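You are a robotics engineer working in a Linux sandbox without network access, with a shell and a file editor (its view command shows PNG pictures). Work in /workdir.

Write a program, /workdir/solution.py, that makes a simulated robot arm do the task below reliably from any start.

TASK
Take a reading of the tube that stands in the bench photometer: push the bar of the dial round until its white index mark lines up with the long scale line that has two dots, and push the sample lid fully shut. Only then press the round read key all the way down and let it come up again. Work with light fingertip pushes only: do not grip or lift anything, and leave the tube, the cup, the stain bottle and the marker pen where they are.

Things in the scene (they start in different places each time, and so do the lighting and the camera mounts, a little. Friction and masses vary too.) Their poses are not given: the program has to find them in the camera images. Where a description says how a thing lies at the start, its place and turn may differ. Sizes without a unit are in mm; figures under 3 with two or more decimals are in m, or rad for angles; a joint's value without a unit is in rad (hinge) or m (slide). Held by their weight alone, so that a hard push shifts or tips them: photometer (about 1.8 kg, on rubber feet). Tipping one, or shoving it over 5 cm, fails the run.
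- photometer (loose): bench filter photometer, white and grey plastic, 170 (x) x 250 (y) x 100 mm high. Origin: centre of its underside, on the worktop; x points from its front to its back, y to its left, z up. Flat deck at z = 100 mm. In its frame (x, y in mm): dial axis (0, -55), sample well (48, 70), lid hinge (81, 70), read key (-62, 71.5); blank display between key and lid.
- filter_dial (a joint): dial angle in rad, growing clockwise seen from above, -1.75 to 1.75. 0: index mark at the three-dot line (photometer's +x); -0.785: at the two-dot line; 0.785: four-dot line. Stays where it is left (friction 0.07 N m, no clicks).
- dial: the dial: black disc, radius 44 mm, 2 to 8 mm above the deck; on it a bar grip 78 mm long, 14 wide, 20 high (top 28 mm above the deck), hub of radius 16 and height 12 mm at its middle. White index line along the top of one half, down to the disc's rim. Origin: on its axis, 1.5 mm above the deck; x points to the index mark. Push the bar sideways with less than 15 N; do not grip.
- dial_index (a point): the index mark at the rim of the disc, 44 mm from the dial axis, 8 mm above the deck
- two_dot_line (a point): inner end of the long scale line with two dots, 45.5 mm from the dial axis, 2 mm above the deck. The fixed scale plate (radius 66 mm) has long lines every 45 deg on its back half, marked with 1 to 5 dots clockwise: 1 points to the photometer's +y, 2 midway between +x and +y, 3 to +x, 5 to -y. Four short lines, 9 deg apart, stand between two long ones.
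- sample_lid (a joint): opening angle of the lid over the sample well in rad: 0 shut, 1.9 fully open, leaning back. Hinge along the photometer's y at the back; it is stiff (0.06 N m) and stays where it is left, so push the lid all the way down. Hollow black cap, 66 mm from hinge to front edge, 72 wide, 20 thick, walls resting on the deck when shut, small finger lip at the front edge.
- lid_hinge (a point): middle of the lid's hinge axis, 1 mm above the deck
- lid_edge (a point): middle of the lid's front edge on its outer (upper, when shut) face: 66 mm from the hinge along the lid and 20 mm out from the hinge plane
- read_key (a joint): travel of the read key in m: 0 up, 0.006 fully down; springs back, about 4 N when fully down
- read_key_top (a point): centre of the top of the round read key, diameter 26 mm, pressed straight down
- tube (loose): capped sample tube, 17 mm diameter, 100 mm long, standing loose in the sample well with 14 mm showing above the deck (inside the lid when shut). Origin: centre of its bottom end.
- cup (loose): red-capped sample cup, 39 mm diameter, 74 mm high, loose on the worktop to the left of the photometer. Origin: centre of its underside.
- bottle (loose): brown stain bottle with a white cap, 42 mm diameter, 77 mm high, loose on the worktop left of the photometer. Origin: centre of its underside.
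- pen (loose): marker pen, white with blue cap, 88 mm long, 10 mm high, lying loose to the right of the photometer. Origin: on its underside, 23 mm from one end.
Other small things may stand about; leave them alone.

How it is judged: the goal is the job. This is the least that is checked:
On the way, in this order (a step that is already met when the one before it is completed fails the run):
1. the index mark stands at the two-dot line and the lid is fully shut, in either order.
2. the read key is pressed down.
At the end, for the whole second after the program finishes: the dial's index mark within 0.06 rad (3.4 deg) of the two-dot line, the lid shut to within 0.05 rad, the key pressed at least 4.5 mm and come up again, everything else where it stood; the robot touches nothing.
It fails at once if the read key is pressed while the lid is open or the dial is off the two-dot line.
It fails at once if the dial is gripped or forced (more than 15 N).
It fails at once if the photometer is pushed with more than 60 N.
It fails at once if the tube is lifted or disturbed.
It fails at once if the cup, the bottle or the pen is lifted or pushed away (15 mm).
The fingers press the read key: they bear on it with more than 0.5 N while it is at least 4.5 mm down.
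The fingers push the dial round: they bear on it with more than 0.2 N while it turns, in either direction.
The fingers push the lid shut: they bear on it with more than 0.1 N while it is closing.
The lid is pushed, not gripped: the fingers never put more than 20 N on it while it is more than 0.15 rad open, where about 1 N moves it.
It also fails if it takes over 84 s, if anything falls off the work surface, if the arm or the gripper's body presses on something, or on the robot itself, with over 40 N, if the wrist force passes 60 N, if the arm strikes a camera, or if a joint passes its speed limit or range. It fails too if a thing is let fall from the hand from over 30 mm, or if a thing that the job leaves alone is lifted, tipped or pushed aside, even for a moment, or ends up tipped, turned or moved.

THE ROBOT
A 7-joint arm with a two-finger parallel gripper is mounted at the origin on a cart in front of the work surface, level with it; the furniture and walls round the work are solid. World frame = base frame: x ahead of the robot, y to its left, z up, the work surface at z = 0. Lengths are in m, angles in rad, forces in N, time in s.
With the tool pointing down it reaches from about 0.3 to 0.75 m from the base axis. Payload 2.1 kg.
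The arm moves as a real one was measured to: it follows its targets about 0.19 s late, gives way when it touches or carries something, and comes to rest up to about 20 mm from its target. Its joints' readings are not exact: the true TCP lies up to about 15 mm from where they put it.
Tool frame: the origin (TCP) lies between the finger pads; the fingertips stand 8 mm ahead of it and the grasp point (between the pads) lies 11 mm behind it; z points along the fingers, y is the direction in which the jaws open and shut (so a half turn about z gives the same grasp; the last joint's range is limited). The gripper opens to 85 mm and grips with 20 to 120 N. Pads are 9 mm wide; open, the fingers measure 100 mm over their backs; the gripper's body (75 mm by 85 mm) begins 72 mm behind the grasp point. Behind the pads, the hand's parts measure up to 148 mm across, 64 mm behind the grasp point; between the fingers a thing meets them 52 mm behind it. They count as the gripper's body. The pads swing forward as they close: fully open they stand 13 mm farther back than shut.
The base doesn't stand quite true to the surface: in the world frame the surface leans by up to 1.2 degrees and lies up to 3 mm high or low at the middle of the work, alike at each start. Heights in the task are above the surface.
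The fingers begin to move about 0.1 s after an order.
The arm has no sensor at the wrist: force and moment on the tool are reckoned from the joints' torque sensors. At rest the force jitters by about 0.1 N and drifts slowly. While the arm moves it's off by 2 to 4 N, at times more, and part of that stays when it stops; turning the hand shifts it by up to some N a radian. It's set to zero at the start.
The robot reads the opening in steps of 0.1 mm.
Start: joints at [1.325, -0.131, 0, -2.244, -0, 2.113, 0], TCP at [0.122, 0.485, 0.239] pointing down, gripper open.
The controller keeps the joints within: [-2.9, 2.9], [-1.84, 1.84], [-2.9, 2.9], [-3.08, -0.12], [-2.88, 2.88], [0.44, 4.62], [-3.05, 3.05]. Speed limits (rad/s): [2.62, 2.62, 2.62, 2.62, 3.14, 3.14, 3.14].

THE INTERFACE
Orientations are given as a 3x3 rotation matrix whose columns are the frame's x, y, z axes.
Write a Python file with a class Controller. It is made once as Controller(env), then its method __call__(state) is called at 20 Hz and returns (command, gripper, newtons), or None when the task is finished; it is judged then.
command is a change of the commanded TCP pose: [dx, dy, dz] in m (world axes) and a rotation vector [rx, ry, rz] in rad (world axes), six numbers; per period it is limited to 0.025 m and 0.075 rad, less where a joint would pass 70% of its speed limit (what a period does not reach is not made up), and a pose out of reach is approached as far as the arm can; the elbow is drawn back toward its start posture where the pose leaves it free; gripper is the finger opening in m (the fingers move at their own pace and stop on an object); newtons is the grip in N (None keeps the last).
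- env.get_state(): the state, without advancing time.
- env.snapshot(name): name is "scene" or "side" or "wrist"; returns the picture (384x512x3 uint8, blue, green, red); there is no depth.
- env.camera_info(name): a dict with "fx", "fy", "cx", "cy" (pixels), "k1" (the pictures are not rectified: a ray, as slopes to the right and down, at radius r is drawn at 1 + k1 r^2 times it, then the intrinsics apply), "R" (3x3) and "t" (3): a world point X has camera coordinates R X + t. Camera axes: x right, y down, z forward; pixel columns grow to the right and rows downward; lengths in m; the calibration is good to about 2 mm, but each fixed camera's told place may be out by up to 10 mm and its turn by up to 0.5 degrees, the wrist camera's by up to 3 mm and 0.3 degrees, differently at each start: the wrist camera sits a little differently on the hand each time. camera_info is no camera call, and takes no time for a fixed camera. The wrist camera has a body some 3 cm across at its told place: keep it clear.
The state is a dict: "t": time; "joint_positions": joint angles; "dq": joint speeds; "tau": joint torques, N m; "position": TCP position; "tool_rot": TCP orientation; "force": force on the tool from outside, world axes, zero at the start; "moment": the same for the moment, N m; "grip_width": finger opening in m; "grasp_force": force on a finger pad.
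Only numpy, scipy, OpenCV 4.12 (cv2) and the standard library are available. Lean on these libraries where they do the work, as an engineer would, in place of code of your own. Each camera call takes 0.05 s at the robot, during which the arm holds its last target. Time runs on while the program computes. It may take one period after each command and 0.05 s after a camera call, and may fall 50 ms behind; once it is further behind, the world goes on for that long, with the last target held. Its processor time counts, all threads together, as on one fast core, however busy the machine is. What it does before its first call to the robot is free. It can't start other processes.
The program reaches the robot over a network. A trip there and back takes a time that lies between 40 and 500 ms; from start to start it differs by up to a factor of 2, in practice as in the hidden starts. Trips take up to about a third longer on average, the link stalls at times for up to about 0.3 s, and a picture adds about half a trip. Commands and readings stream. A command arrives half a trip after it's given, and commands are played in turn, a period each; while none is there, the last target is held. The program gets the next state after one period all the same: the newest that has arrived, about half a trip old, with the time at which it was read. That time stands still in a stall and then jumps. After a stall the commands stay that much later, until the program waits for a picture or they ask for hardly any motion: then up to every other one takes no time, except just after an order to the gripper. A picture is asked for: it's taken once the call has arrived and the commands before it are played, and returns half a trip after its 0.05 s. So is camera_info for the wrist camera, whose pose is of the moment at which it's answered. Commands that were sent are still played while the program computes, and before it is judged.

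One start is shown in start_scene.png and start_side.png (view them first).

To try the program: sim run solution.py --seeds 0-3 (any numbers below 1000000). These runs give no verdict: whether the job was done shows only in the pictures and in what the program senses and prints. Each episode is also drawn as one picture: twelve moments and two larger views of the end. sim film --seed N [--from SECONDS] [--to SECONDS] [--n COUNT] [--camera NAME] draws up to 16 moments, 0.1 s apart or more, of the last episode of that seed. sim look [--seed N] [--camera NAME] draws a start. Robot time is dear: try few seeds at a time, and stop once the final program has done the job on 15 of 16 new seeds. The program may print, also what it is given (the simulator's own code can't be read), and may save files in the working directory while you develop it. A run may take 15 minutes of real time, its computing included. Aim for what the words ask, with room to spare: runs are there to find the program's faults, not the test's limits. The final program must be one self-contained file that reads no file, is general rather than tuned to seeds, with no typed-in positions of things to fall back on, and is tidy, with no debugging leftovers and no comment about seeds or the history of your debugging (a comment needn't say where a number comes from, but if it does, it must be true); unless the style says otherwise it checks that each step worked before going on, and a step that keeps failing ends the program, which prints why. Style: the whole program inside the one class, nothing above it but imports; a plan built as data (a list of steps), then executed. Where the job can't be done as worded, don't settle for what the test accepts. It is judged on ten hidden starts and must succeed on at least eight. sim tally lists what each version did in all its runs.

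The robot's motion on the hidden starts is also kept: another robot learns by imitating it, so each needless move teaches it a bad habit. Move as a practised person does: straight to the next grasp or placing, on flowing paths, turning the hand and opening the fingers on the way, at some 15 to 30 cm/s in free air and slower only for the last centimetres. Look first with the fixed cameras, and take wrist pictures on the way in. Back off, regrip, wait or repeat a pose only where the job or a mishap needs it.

View /workdir/start_scene.png

View /workdir/start_side.png

```bash
cd /workdir; ls -la; sim --help; sim run --help; sim look --help; sim film --help; nproc; python3 -c "import cv2,scipy;print(cv2.__version__,scipy.__version__)"; python3 -c "import matplotlib"
```

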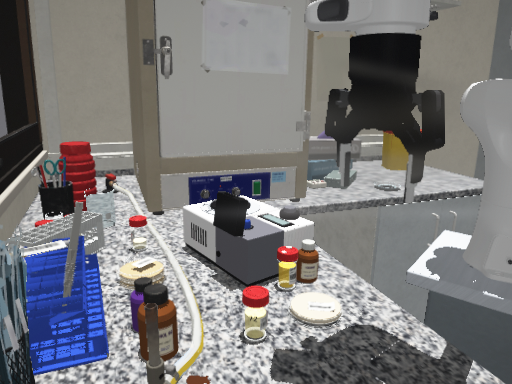

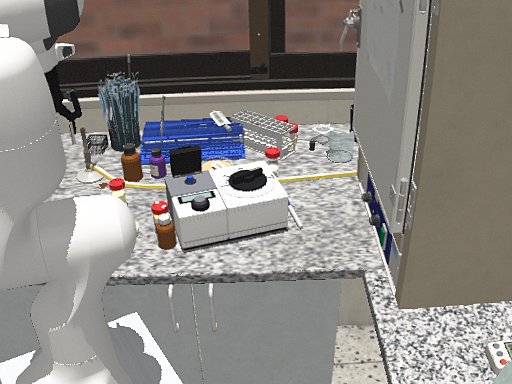

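```text
total 640
drwxr-xr-x  3 agent agent   4096 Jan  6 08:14 .
drwxr-xr-x 23 root  root    4096 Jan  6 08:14 ..
drwxr-xr-x  2 agent agent   4096 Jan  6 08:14 pics
-rw-r--r--  1 agent agent 288333 Jan  1  1970 start_scene.png
-rw-r--r--  1 agent agent 348683 Jan  1  1970 start_side.png
usage: sim [-h] {run,look,film,tally} ...

positional arguments:
  {run,look,film,tally}

options:
  -h, --help            show this help message and exit
usage: sim run [-h] [--seeds SEEDS] [--film] program

positional arguments:
  program

options:
  -h, --help     show this help message and exit
  --seeds SEEDS
  --film
usage: sim look [-h] [--seed SEED] [--camera CAMERA]

options:
  -h, --help       show this help message and exit
  --seed SEED
  --camera CAMERA
usage: sim film [-h] [--seed SEED] [--from START] [--to STOP] [--n N]
                [--camera CAMERA]

options:
  -h, --help       show this help message and exit
  --seed SEED
  --from START
  --to STOP
  --n N
  --camera CAMERA
4
4.12.0 1.16.1
Traceback (most recent call last):
  File "<string>", line 1, in <module>
    import matplotlib
ModuleNotFoundError: No module named 'matplotlib'
```

```bash
cd /workdir; for s in 0 1 2 3; do sim look --seed $s; done; sim look --seed 0 --camera wrist; ls -la pics; sim tally
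```

```text
picture: /workdir/pics/look_1.png
picture: /workdir/pics/look_2.png
picture: /workdir/pics/look_3.png
picture: /workdir/pics/look_4.png
picture: /workdir/pics/look_5.png
total 1588
drwxr-xr-x 2 agent agent   4096 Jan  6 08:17 .
drwxr-xr-x 3 agent agent   4096 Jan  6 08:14 ..
-rw-r--r-- 1 agent agent 294304 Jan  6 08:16 look_1.png
-rw-r--r-- 1 agent agent 303391 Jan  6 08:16 look_2.png
-rw-r--r-- 1 agent agent 307141 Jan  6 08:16 look_3.png
-rw-r--r-- 1 agent agent 297755 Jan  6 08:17 look_4.png
-rw-r--r-- 1 agent agent 406534 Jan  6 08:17 look_5.png
no runs yet
```

```bash
cd /workdir; for s in 0 1 2 3 4 5; do sim look --seed $s --camera side; done; python3 -c "
import cv2,numpy as np
I=[cv2.imread(f'pics/look_{i}.png') for i in range(1,12)]
print([i.shape for i in I])
cv2.imwrite('a.png',np.vstack([np.hstack(I[0:2]),np.hstack(I[2:4])]))
cv2.imwrite('b.png',np.vstack([np.hstack(I[5:8]),np.hstack(I[8:11])]))
"
```

View /workdir/a.png

View /workdir/b.png

View /workdir/pics/look_5.png

```text
picture: /workdir/pics/look_6.png
picture: /workdir/pics/look_7.png
picture: /workdir/pics/look_8.png
picture: /workdir/pics/look_9.png
picture: /workdir/pics/look_10.png
picture: /workdir/pics/look_11.png
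[(384, 512, 3), (384, 512, 3), (384, 512, 3), (384, 512, 3), (384, 512, 3), (384, 512, 3), (384, 512, 3), (384, 512, 3), (384, 512, 3), (384, 512, 3), (384, 512, 3)]
```

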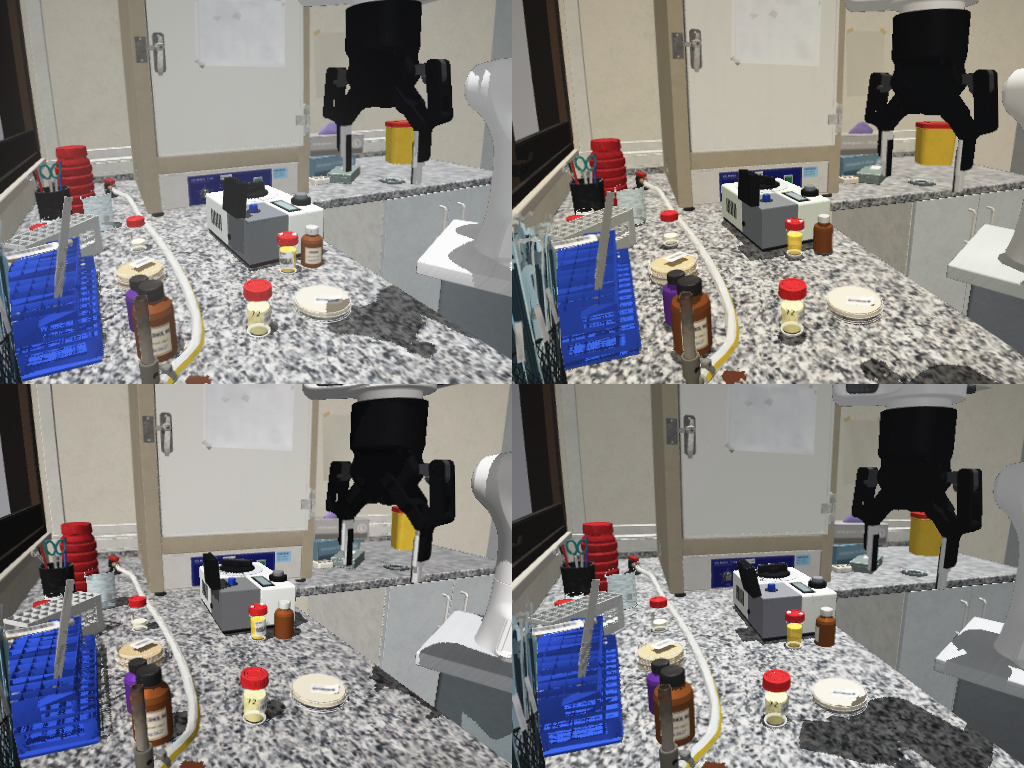

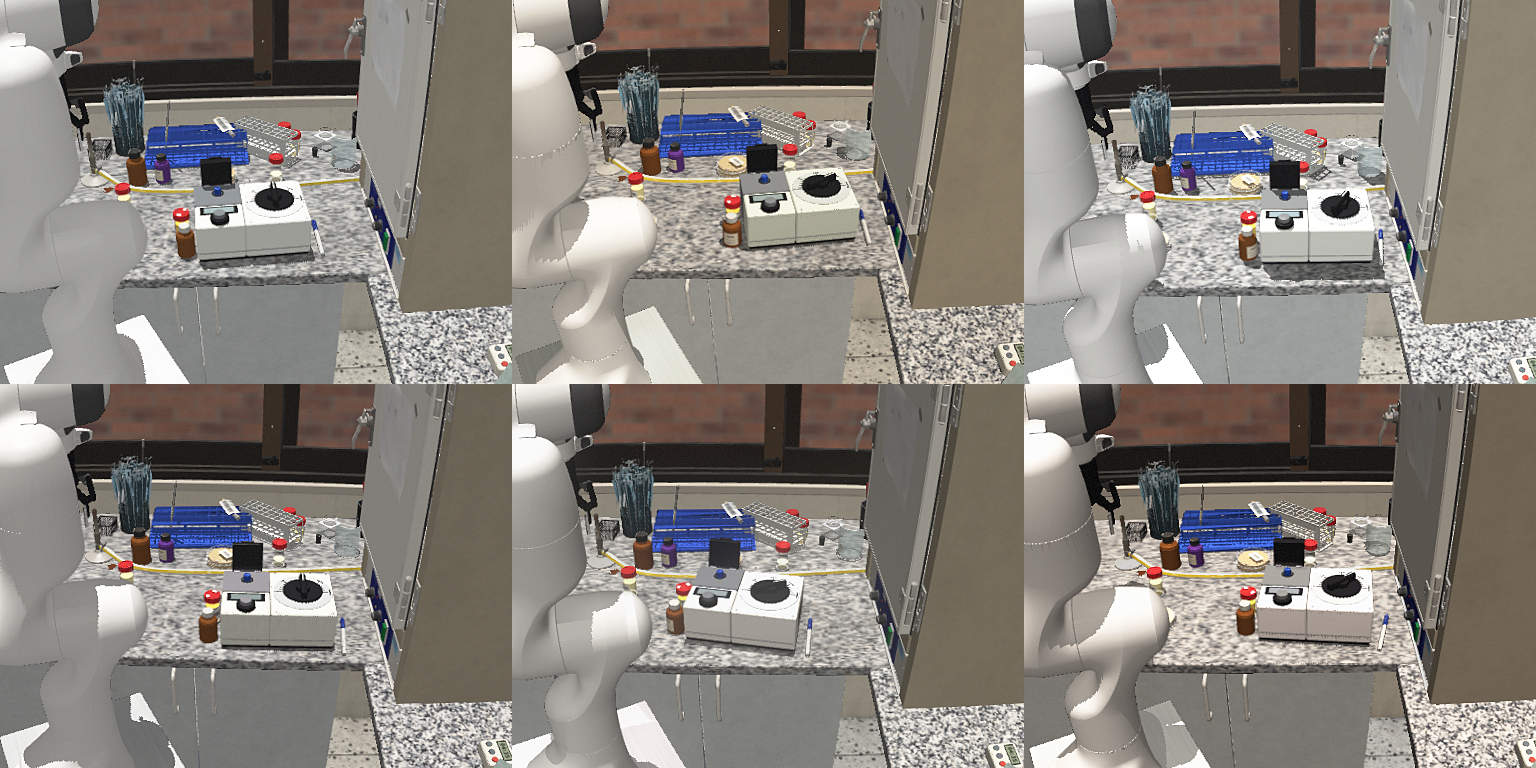

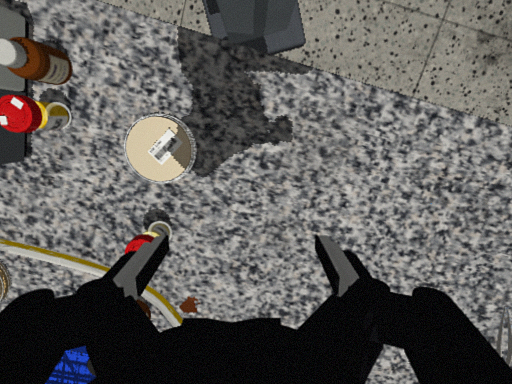

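```bash
cd /workdir; mkdir -p d; cat > probe.py <<'E'
import numpy as np, cv2, pickle, time, os
class Controller:
    def __init__(s, env):
        s.env=env
        st=env.get_state(); print(st)
        D={'st':st}
        for n in ('scene','side','wrist'):
            im=env.snapshot(n); ci=env.camera_info(n); D[n]=(im,ci); print(n,ci, -np.array(ci['R']).T@np.array(ci['t']), env.get_state()['t'])
        k=len([f for f in os.listdir('/workdir/d') if f.startswith('p')])
        pickle.dump(D,open(f'/workdir/d/p{k}.pkl','wb'))
    def __call__(s,st):
        return None
E
sim run probe.py --seeds 0-1; ls d pics
```

```text
seed 0: ran (1.9 s)
  peaks (forces smoothed over 0.04 s; joint_speed as a share of its limit): {'wrist_N': 0.04, 'joint_speed': 0.0}
  printed:
    {'t': 0.0, 'joint_positions': array([ 1.32499899e+00, -1.27816473e-01,  2.21625756e-06, -2.24339662e+00,
            1.58576399e-08,  2.11247471e+00,  1.86597456e-06]), 'dq': array([-0.00292969, -0.00173956, -0.00254314, -0.00029818,  0.00114747,
            0.00470532,  0.00105341]), 'tau': array([ -0.27975674, -27.12513531,  -0.43958072,  23.23101866,
             0.66850592,   2.41773009,   0.03406418]), 'position': array([0.12161779, 0.48478848, 0.23779624]), 'tool_rot': array([[ 2.43328287e-01,  9.69943696e-01, -7.55376388e-04],
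           [ 9.69939019e-01, -2.43329459e-01, -3.01216015e-03],
           [-3.10543108e-03,  2.74736119e-07, -9.99995178e-01]]), 'force': array([0., 0., 0.]), 'moment': array([-0.00266923, -0.00172656, -0.00401494]), 'grasp_force': 0.0, 'grip_width': 0.085342}
    scene {'fx': 382.68580942964854, 'fy': 382.68580942964854, 'cx': 257.4834590868801, 'cy': 191.72994431415708, 'k1': -0.05735775289461072, 'R': array([[-0.78385795, -0.62025456, -0.02917184],
           [-0.14395771,  0.22722774, -0.96314263],
           [ 0.60402226, -0.7507675 , -0.26740469]]), 't': array([0.5237126 , 0.12181263, 0.78189035])} [-0.04422703  0.88417378  0.34168175] 0.1333
    side {'fx': 586.8407758723237, 'fy': 586.8407758723237, 'cx': 253.77947779094129, 'cy': 190.27780188470194, 'k1': -0.2509259318830449, 'R': array([[ 0.85358581, -0.5196082 , -0.0373977 ],
           [-0.29962372, -0.43094444, -0.85118301],
           [ 0.42616534,  0.73776297, -0.523535  ]]), 't': array([-0.26264223,  0.35932989,  0.97583946])} [-0.08401752 -0.70155806  0.80691939] 0.2667
    wrist {'fx': 291.4032865322271, 'fy': 291.4032865322271, 'cx': 255.07713121833706, 'cy': 188.6330984916804, 'k1': 0.017572224340893915, 'R': array([[-9.69900389e-01,  2.43501326e-01, -5.83614130e-04],
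           [ 2.35542075e-01,  9.38799974e-01,  2.51345458e-01],
           [ 6.17508492e-02,  2.43642592e-01, -9.67897267e-01]]), 't': array([-0.00900199, -0.51538096,  0.28159564])} [0.0952741  0.41742294 0.40208906] 0.5667
seed 1: ran (2.01 s)
  peaks (forces smoothed over 0.04 s; joint_speed as a share of its limit): {'wrist_N': 0.04, 'joint_speed': 0.0}
  printed:
    {'t': 0.0, 'joint_positions': array([ 1.32500025e+00, -1.27815319e-01,  4.60468010e-07, -2.24339787e+00,
            3.71510110e-07,  2.11247804e+00, -6.22533987e-07]), 'dq': array([-0.00250042, -0.00064937,  0.00305754,  0.00224137,  0.00151596,
            0.00247707,  0.00189443]), 'tau': array([ -0.27850684, -27.11583482,  -0.43510963,  23.24208986,
             0.67679068,   2.42130213,   0.03391856]), 'position': array([0.12161801, 0.48478877, 0.23779538]), 'tool_rot': array([[ 2.43326519e-01,  9.69944140e-01, -7.55665882e-04],
           [ 9.69939466e-01, -2.43327692e-01, -3.01113581e-03],
           [-3.10450797e-03, -2.60967516e-07, -9.99995181e-01]]), 'force': array([0., 0., 0.]), 'moment': array([ 0.00396198, -0.00906484,  0.00268192]), 'grasp_force': 0.0, 'grip_width': 0.085342}
    scene {'fx': 382.68580942964854, 'fy': 382.68580942964854, 'cx': 257.4834590868801, 'cy': 191.72994431415708, 'k1': -0.05735775289461072, 'R': array([[-0.75679048, -0.65357483, -0.01039741],
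           [-0.1711353 ,  0.21346334, -0.96184516],
           [ 0.63085726, -0.72613589, -0.27339675]]), 't': array([0.57427663, 0.13024931, 0.76599078])} [-0.0263335   0.9037427   0.34067005] 0.15
    side {'fx': 586.8407758723237, 'fy': 586.8407758723237, 'cx': 253.77947779094129, 'cy': 190.27780188470194, 'k1': -0.2509259318830449, 'R': array([[ 0.85984698, -0.51001384, -0.02343187],
           [-0.2989643 , -0.46576722, -0.83287529],
           [ 0.41386413,  0.72315059, -0.55296447]]), 't': array([-0.27930596,  0.34716526,  0.99090279])} [-0.06614871 -0.69732365  0.83053474] 0.3333
    wrist {'fx': 291.4032865322271, 'fy': 291.4032865322271, 'cx': 255.07713121833706, 'cy': 188.6330984916804, 'k1': 0.017572224340893915, 'R': array([[-9.69900353e-01,  2.43501467e-01, -5.83668397e-04],
           [ 2.35542196e-01,  9.38799935e-01,  2.51345491e-01],
           [ 6.17509437e-02,  2.43642602e-01, -9.67897259e-01]]), 't': array([-0.00900399, -0.51538099,  0.2815948 ])} [0.09527225 0.41742363 0.40208826] 0.6583
2 run
d:
p0.pkl
p1.pkl

pics:
look_1.png
look_10.png
look_11.png
look_2.png
look_3.png
look_4.png
look_5.png
look_6.png
look_7.png
look_8.png
look_9.png
```

```bash
cd /workdir; cat > u.py <<'E'
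import numpy as np, cv2, pickle
np.set_printoptions(precision=4,suppress=True,linewidth=150)
def K(c): return np.array([[c['fx'],0,c['cx']],[0,c['fy'],c['cy']],[0,0,1]]),np.array([c['k1'],0,0,0])
def proj(c,X):
    P=np.asarray(X,float)@c['R'].T+c['t']; s=P[...,:2]/P[...,2:]
    s=s*(1+c['k1']*(s**2).sum(-1,keepdims=True)); return s*[c['fx'],c['fy']]+[c['cx'],c['cy']]
def back(c,uv,z):
    s=cv2.undistortPoints(np.array(uv,float).reshape(-1,1,2),*K(c)).reshape(-1,2)
    d=np.c_[s,np.ones(len(s))]@c['R']; o=-c['R'].T@c['t']
    return o+d*((z-o[2])/d[:,2])[:,None]
E
python3 -c "
from u import *
D=pickle.load(open('d/p0.pkl','rb'))
im,c=D['side']
print(back(c,[(274,200),(219,216),(218,191)],.108))
print(back(c,[(370,275),(360,170),(130,285),(400,310)],0))
E=pickle.load(open('d/p1.pkl','rb'))
cv2.imwrite('a.png',np.vstack([np.hstack([cv2.resize(X['side'][0][130:280,160:380],None,fx=3.5,fy=3.5,interpolation=cv2.INTER_CUBIC),cv2.resize(X['scene'][0][150:300,170:390],None,fx=3.5,fy=3.5,interpolation=cv2.INTER_CUBIC)]) for X in (D,E)]))
"
```

View /workdir/a.png

```text
[[0.5004 0.2227 0.108 ]
 [0.3693 0.2363 0.108 ]
 [0.4161 0.3274 0.108 ]]
[[ 0.5975 -0.0003  0.    ]
 [ 0.8708  0.3587  0.    ]
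 [ 0.1542  0.2569  0.    ]
 [ 0.5759 -0.1185  0.    ]]
```

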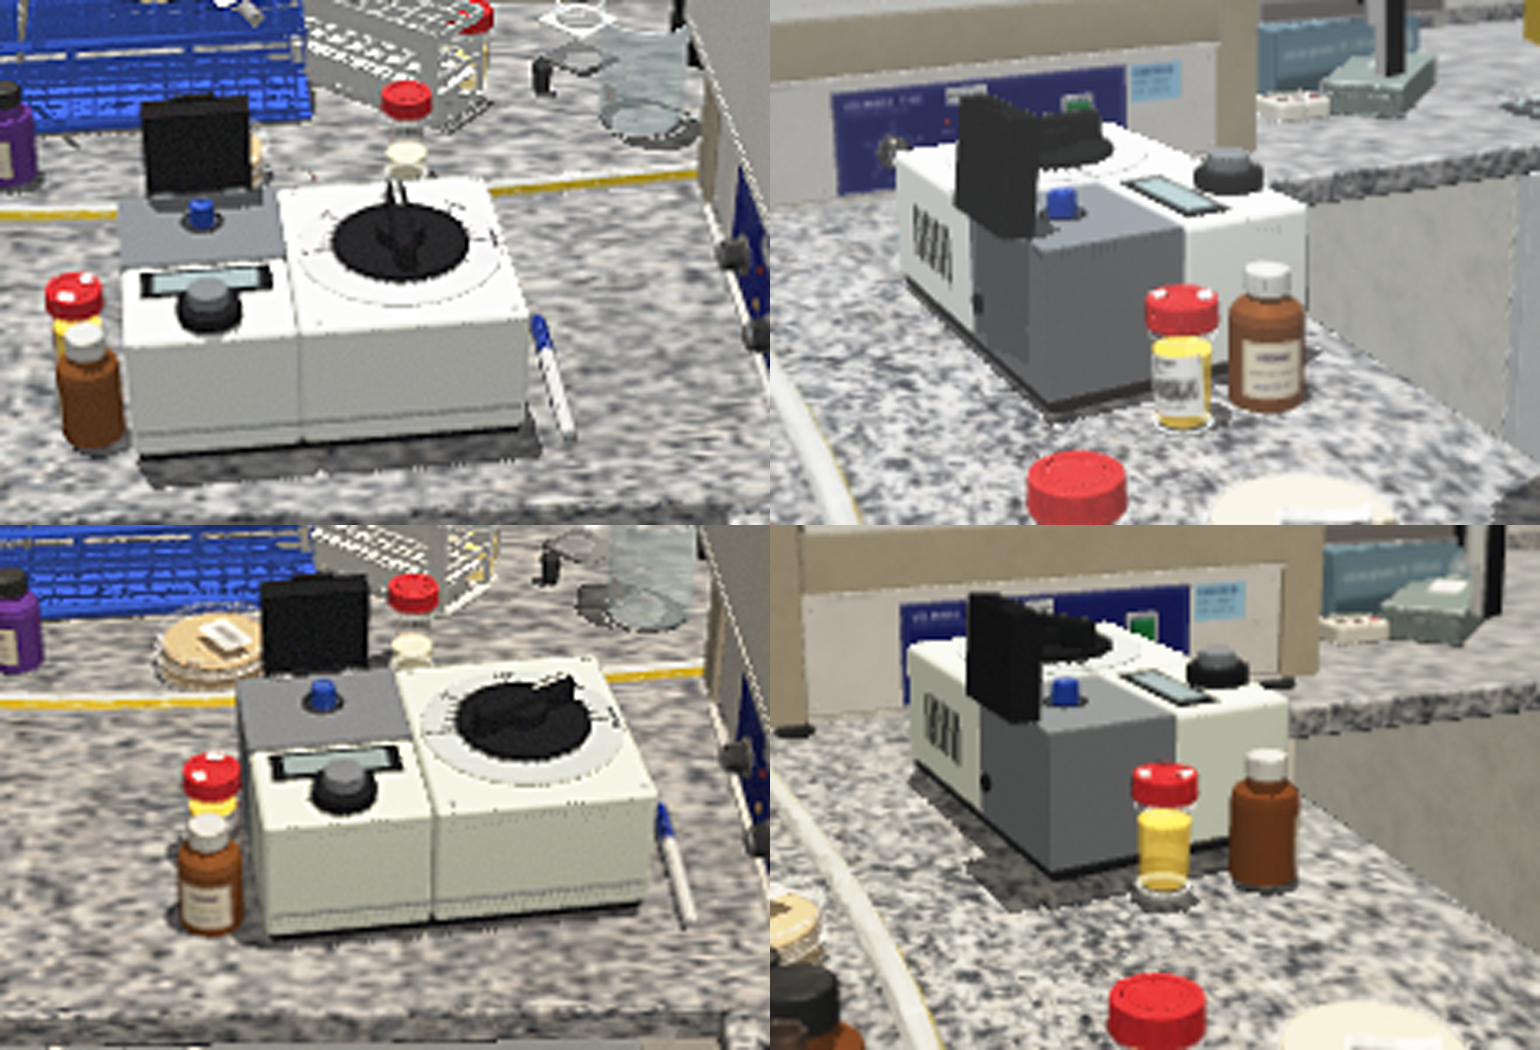

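```bash
cd /workdir; for s in 6 7 8 9 10 11 12 13 14 15 16 17; do sim look --seed $s --camera side >/dev/null; done; cat > t1.py <<'E'
from u import *
import time
D=pickle.load(open('d/p0.pkl','rb'));c=D['side'][1]
def tmpl(yaw,res=.003,n=52):
    g=np.arange(-n,n+1)*res; X,Y=np.meshgrid(g,g)
    x=(X*np.cos(yaw)+Y*np.sin(yaw))*1e3; y=(-X*np.sin(yaw)+Y*np.cos(yaw))*1e3
    m=(abs(x)<83)&(abs(y)<123); T=np.ones_like(x)
    T[(x>0)&(y>20)]=.45
    T[np.hypot(x,y+55)<44]=0; T[np.hypot(x+62,y-71.5)<19]=.1
    T=(T-T[m].mean())*m
    return (T/np.linalg.norm(T)).astype('f4'),m
res=.003
gx=np.arange(0,.9,res);gy=np.arange(-.2,.8,res)
X,Y=np.meshgrid(gx,gy);uv=proj(c,np.dstack([X,Y,X*0+.104])).astype('f4')
yaws=np.radians(np.arange(0,360,4));Ts=[tmpl(y)[0] for y in yaws]
out=[]
for i in range(6,24):
    im=cv2.imread(f'pics/look_{i}.png');t=time.process_time()
    o=cv2.remap(im,uv,None,cv2.INTER_LINEAR,borderValue=(128,)*3);g=o.mean(2).astype('f4')
    r=[cv2.minMaxLoc(cv2.matchTemplate(g,T,cv2.TM_CCORR)) for T in Ts]
    k=np.argmax([a[1] for a in r]);l=r[k][3]
    print(i-6,gx[l[0]+52].round(3),gy[l[1]+52].round(3),np.degrees(yaws[k]).round(),round(r[k][1]),time.process_time()-t)
    out.append(cv2.resize(im[120:300,150:400],None,fx=1.25,fy=1.25))
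cv2.imwrite('a.png',np.vstack([np.hstack(out[i:i+6]) for i in (0,6,12)]))
E
python3 t1.py
```

View /workdir/a.png

```text
0 0.456 0.256 64.0 4550 0.42616025300000004
1 0.552 0.253 68.0 4056 0.14717316700000005
2 0.519 0.184 60.0 4473 0.14326697900000007
3 0.495 0.199 56.0 3989 0.14420776800000001
4 0.42 0.262 48.0 3807 0.14270606099999994
5 0.534 0.202 56.0 4429 0.14687199799999995
6 0.495 0.268 44.0 4422 0.14598838599999997
7 0.507 0.283 64.0 3519 0.14343038800000008
8 0.45 0.277 64.0 3500 0.141978167
9 0.435 0.28 68.0 3622 0.13997838000000007
10 0.48 0.256 40.0 3263 0.14329051999999987
11 0.513 0.235 48.0 3605 0.14138513699999988
12 0.438 0.223 60.0 4530 0.14234727999999963
13 0.438 0.274 60.0 4375 0.14170417899999999
14 0.462 0.253 64.0 4088 0.1407745229999997
15 0.501 0.253 56.0 4261 0.14122746000000008
16 0.588 0.25 52.0 4337 0.140755854
17 0.57 0.241 56.0 4139 0.14121581699999997
```

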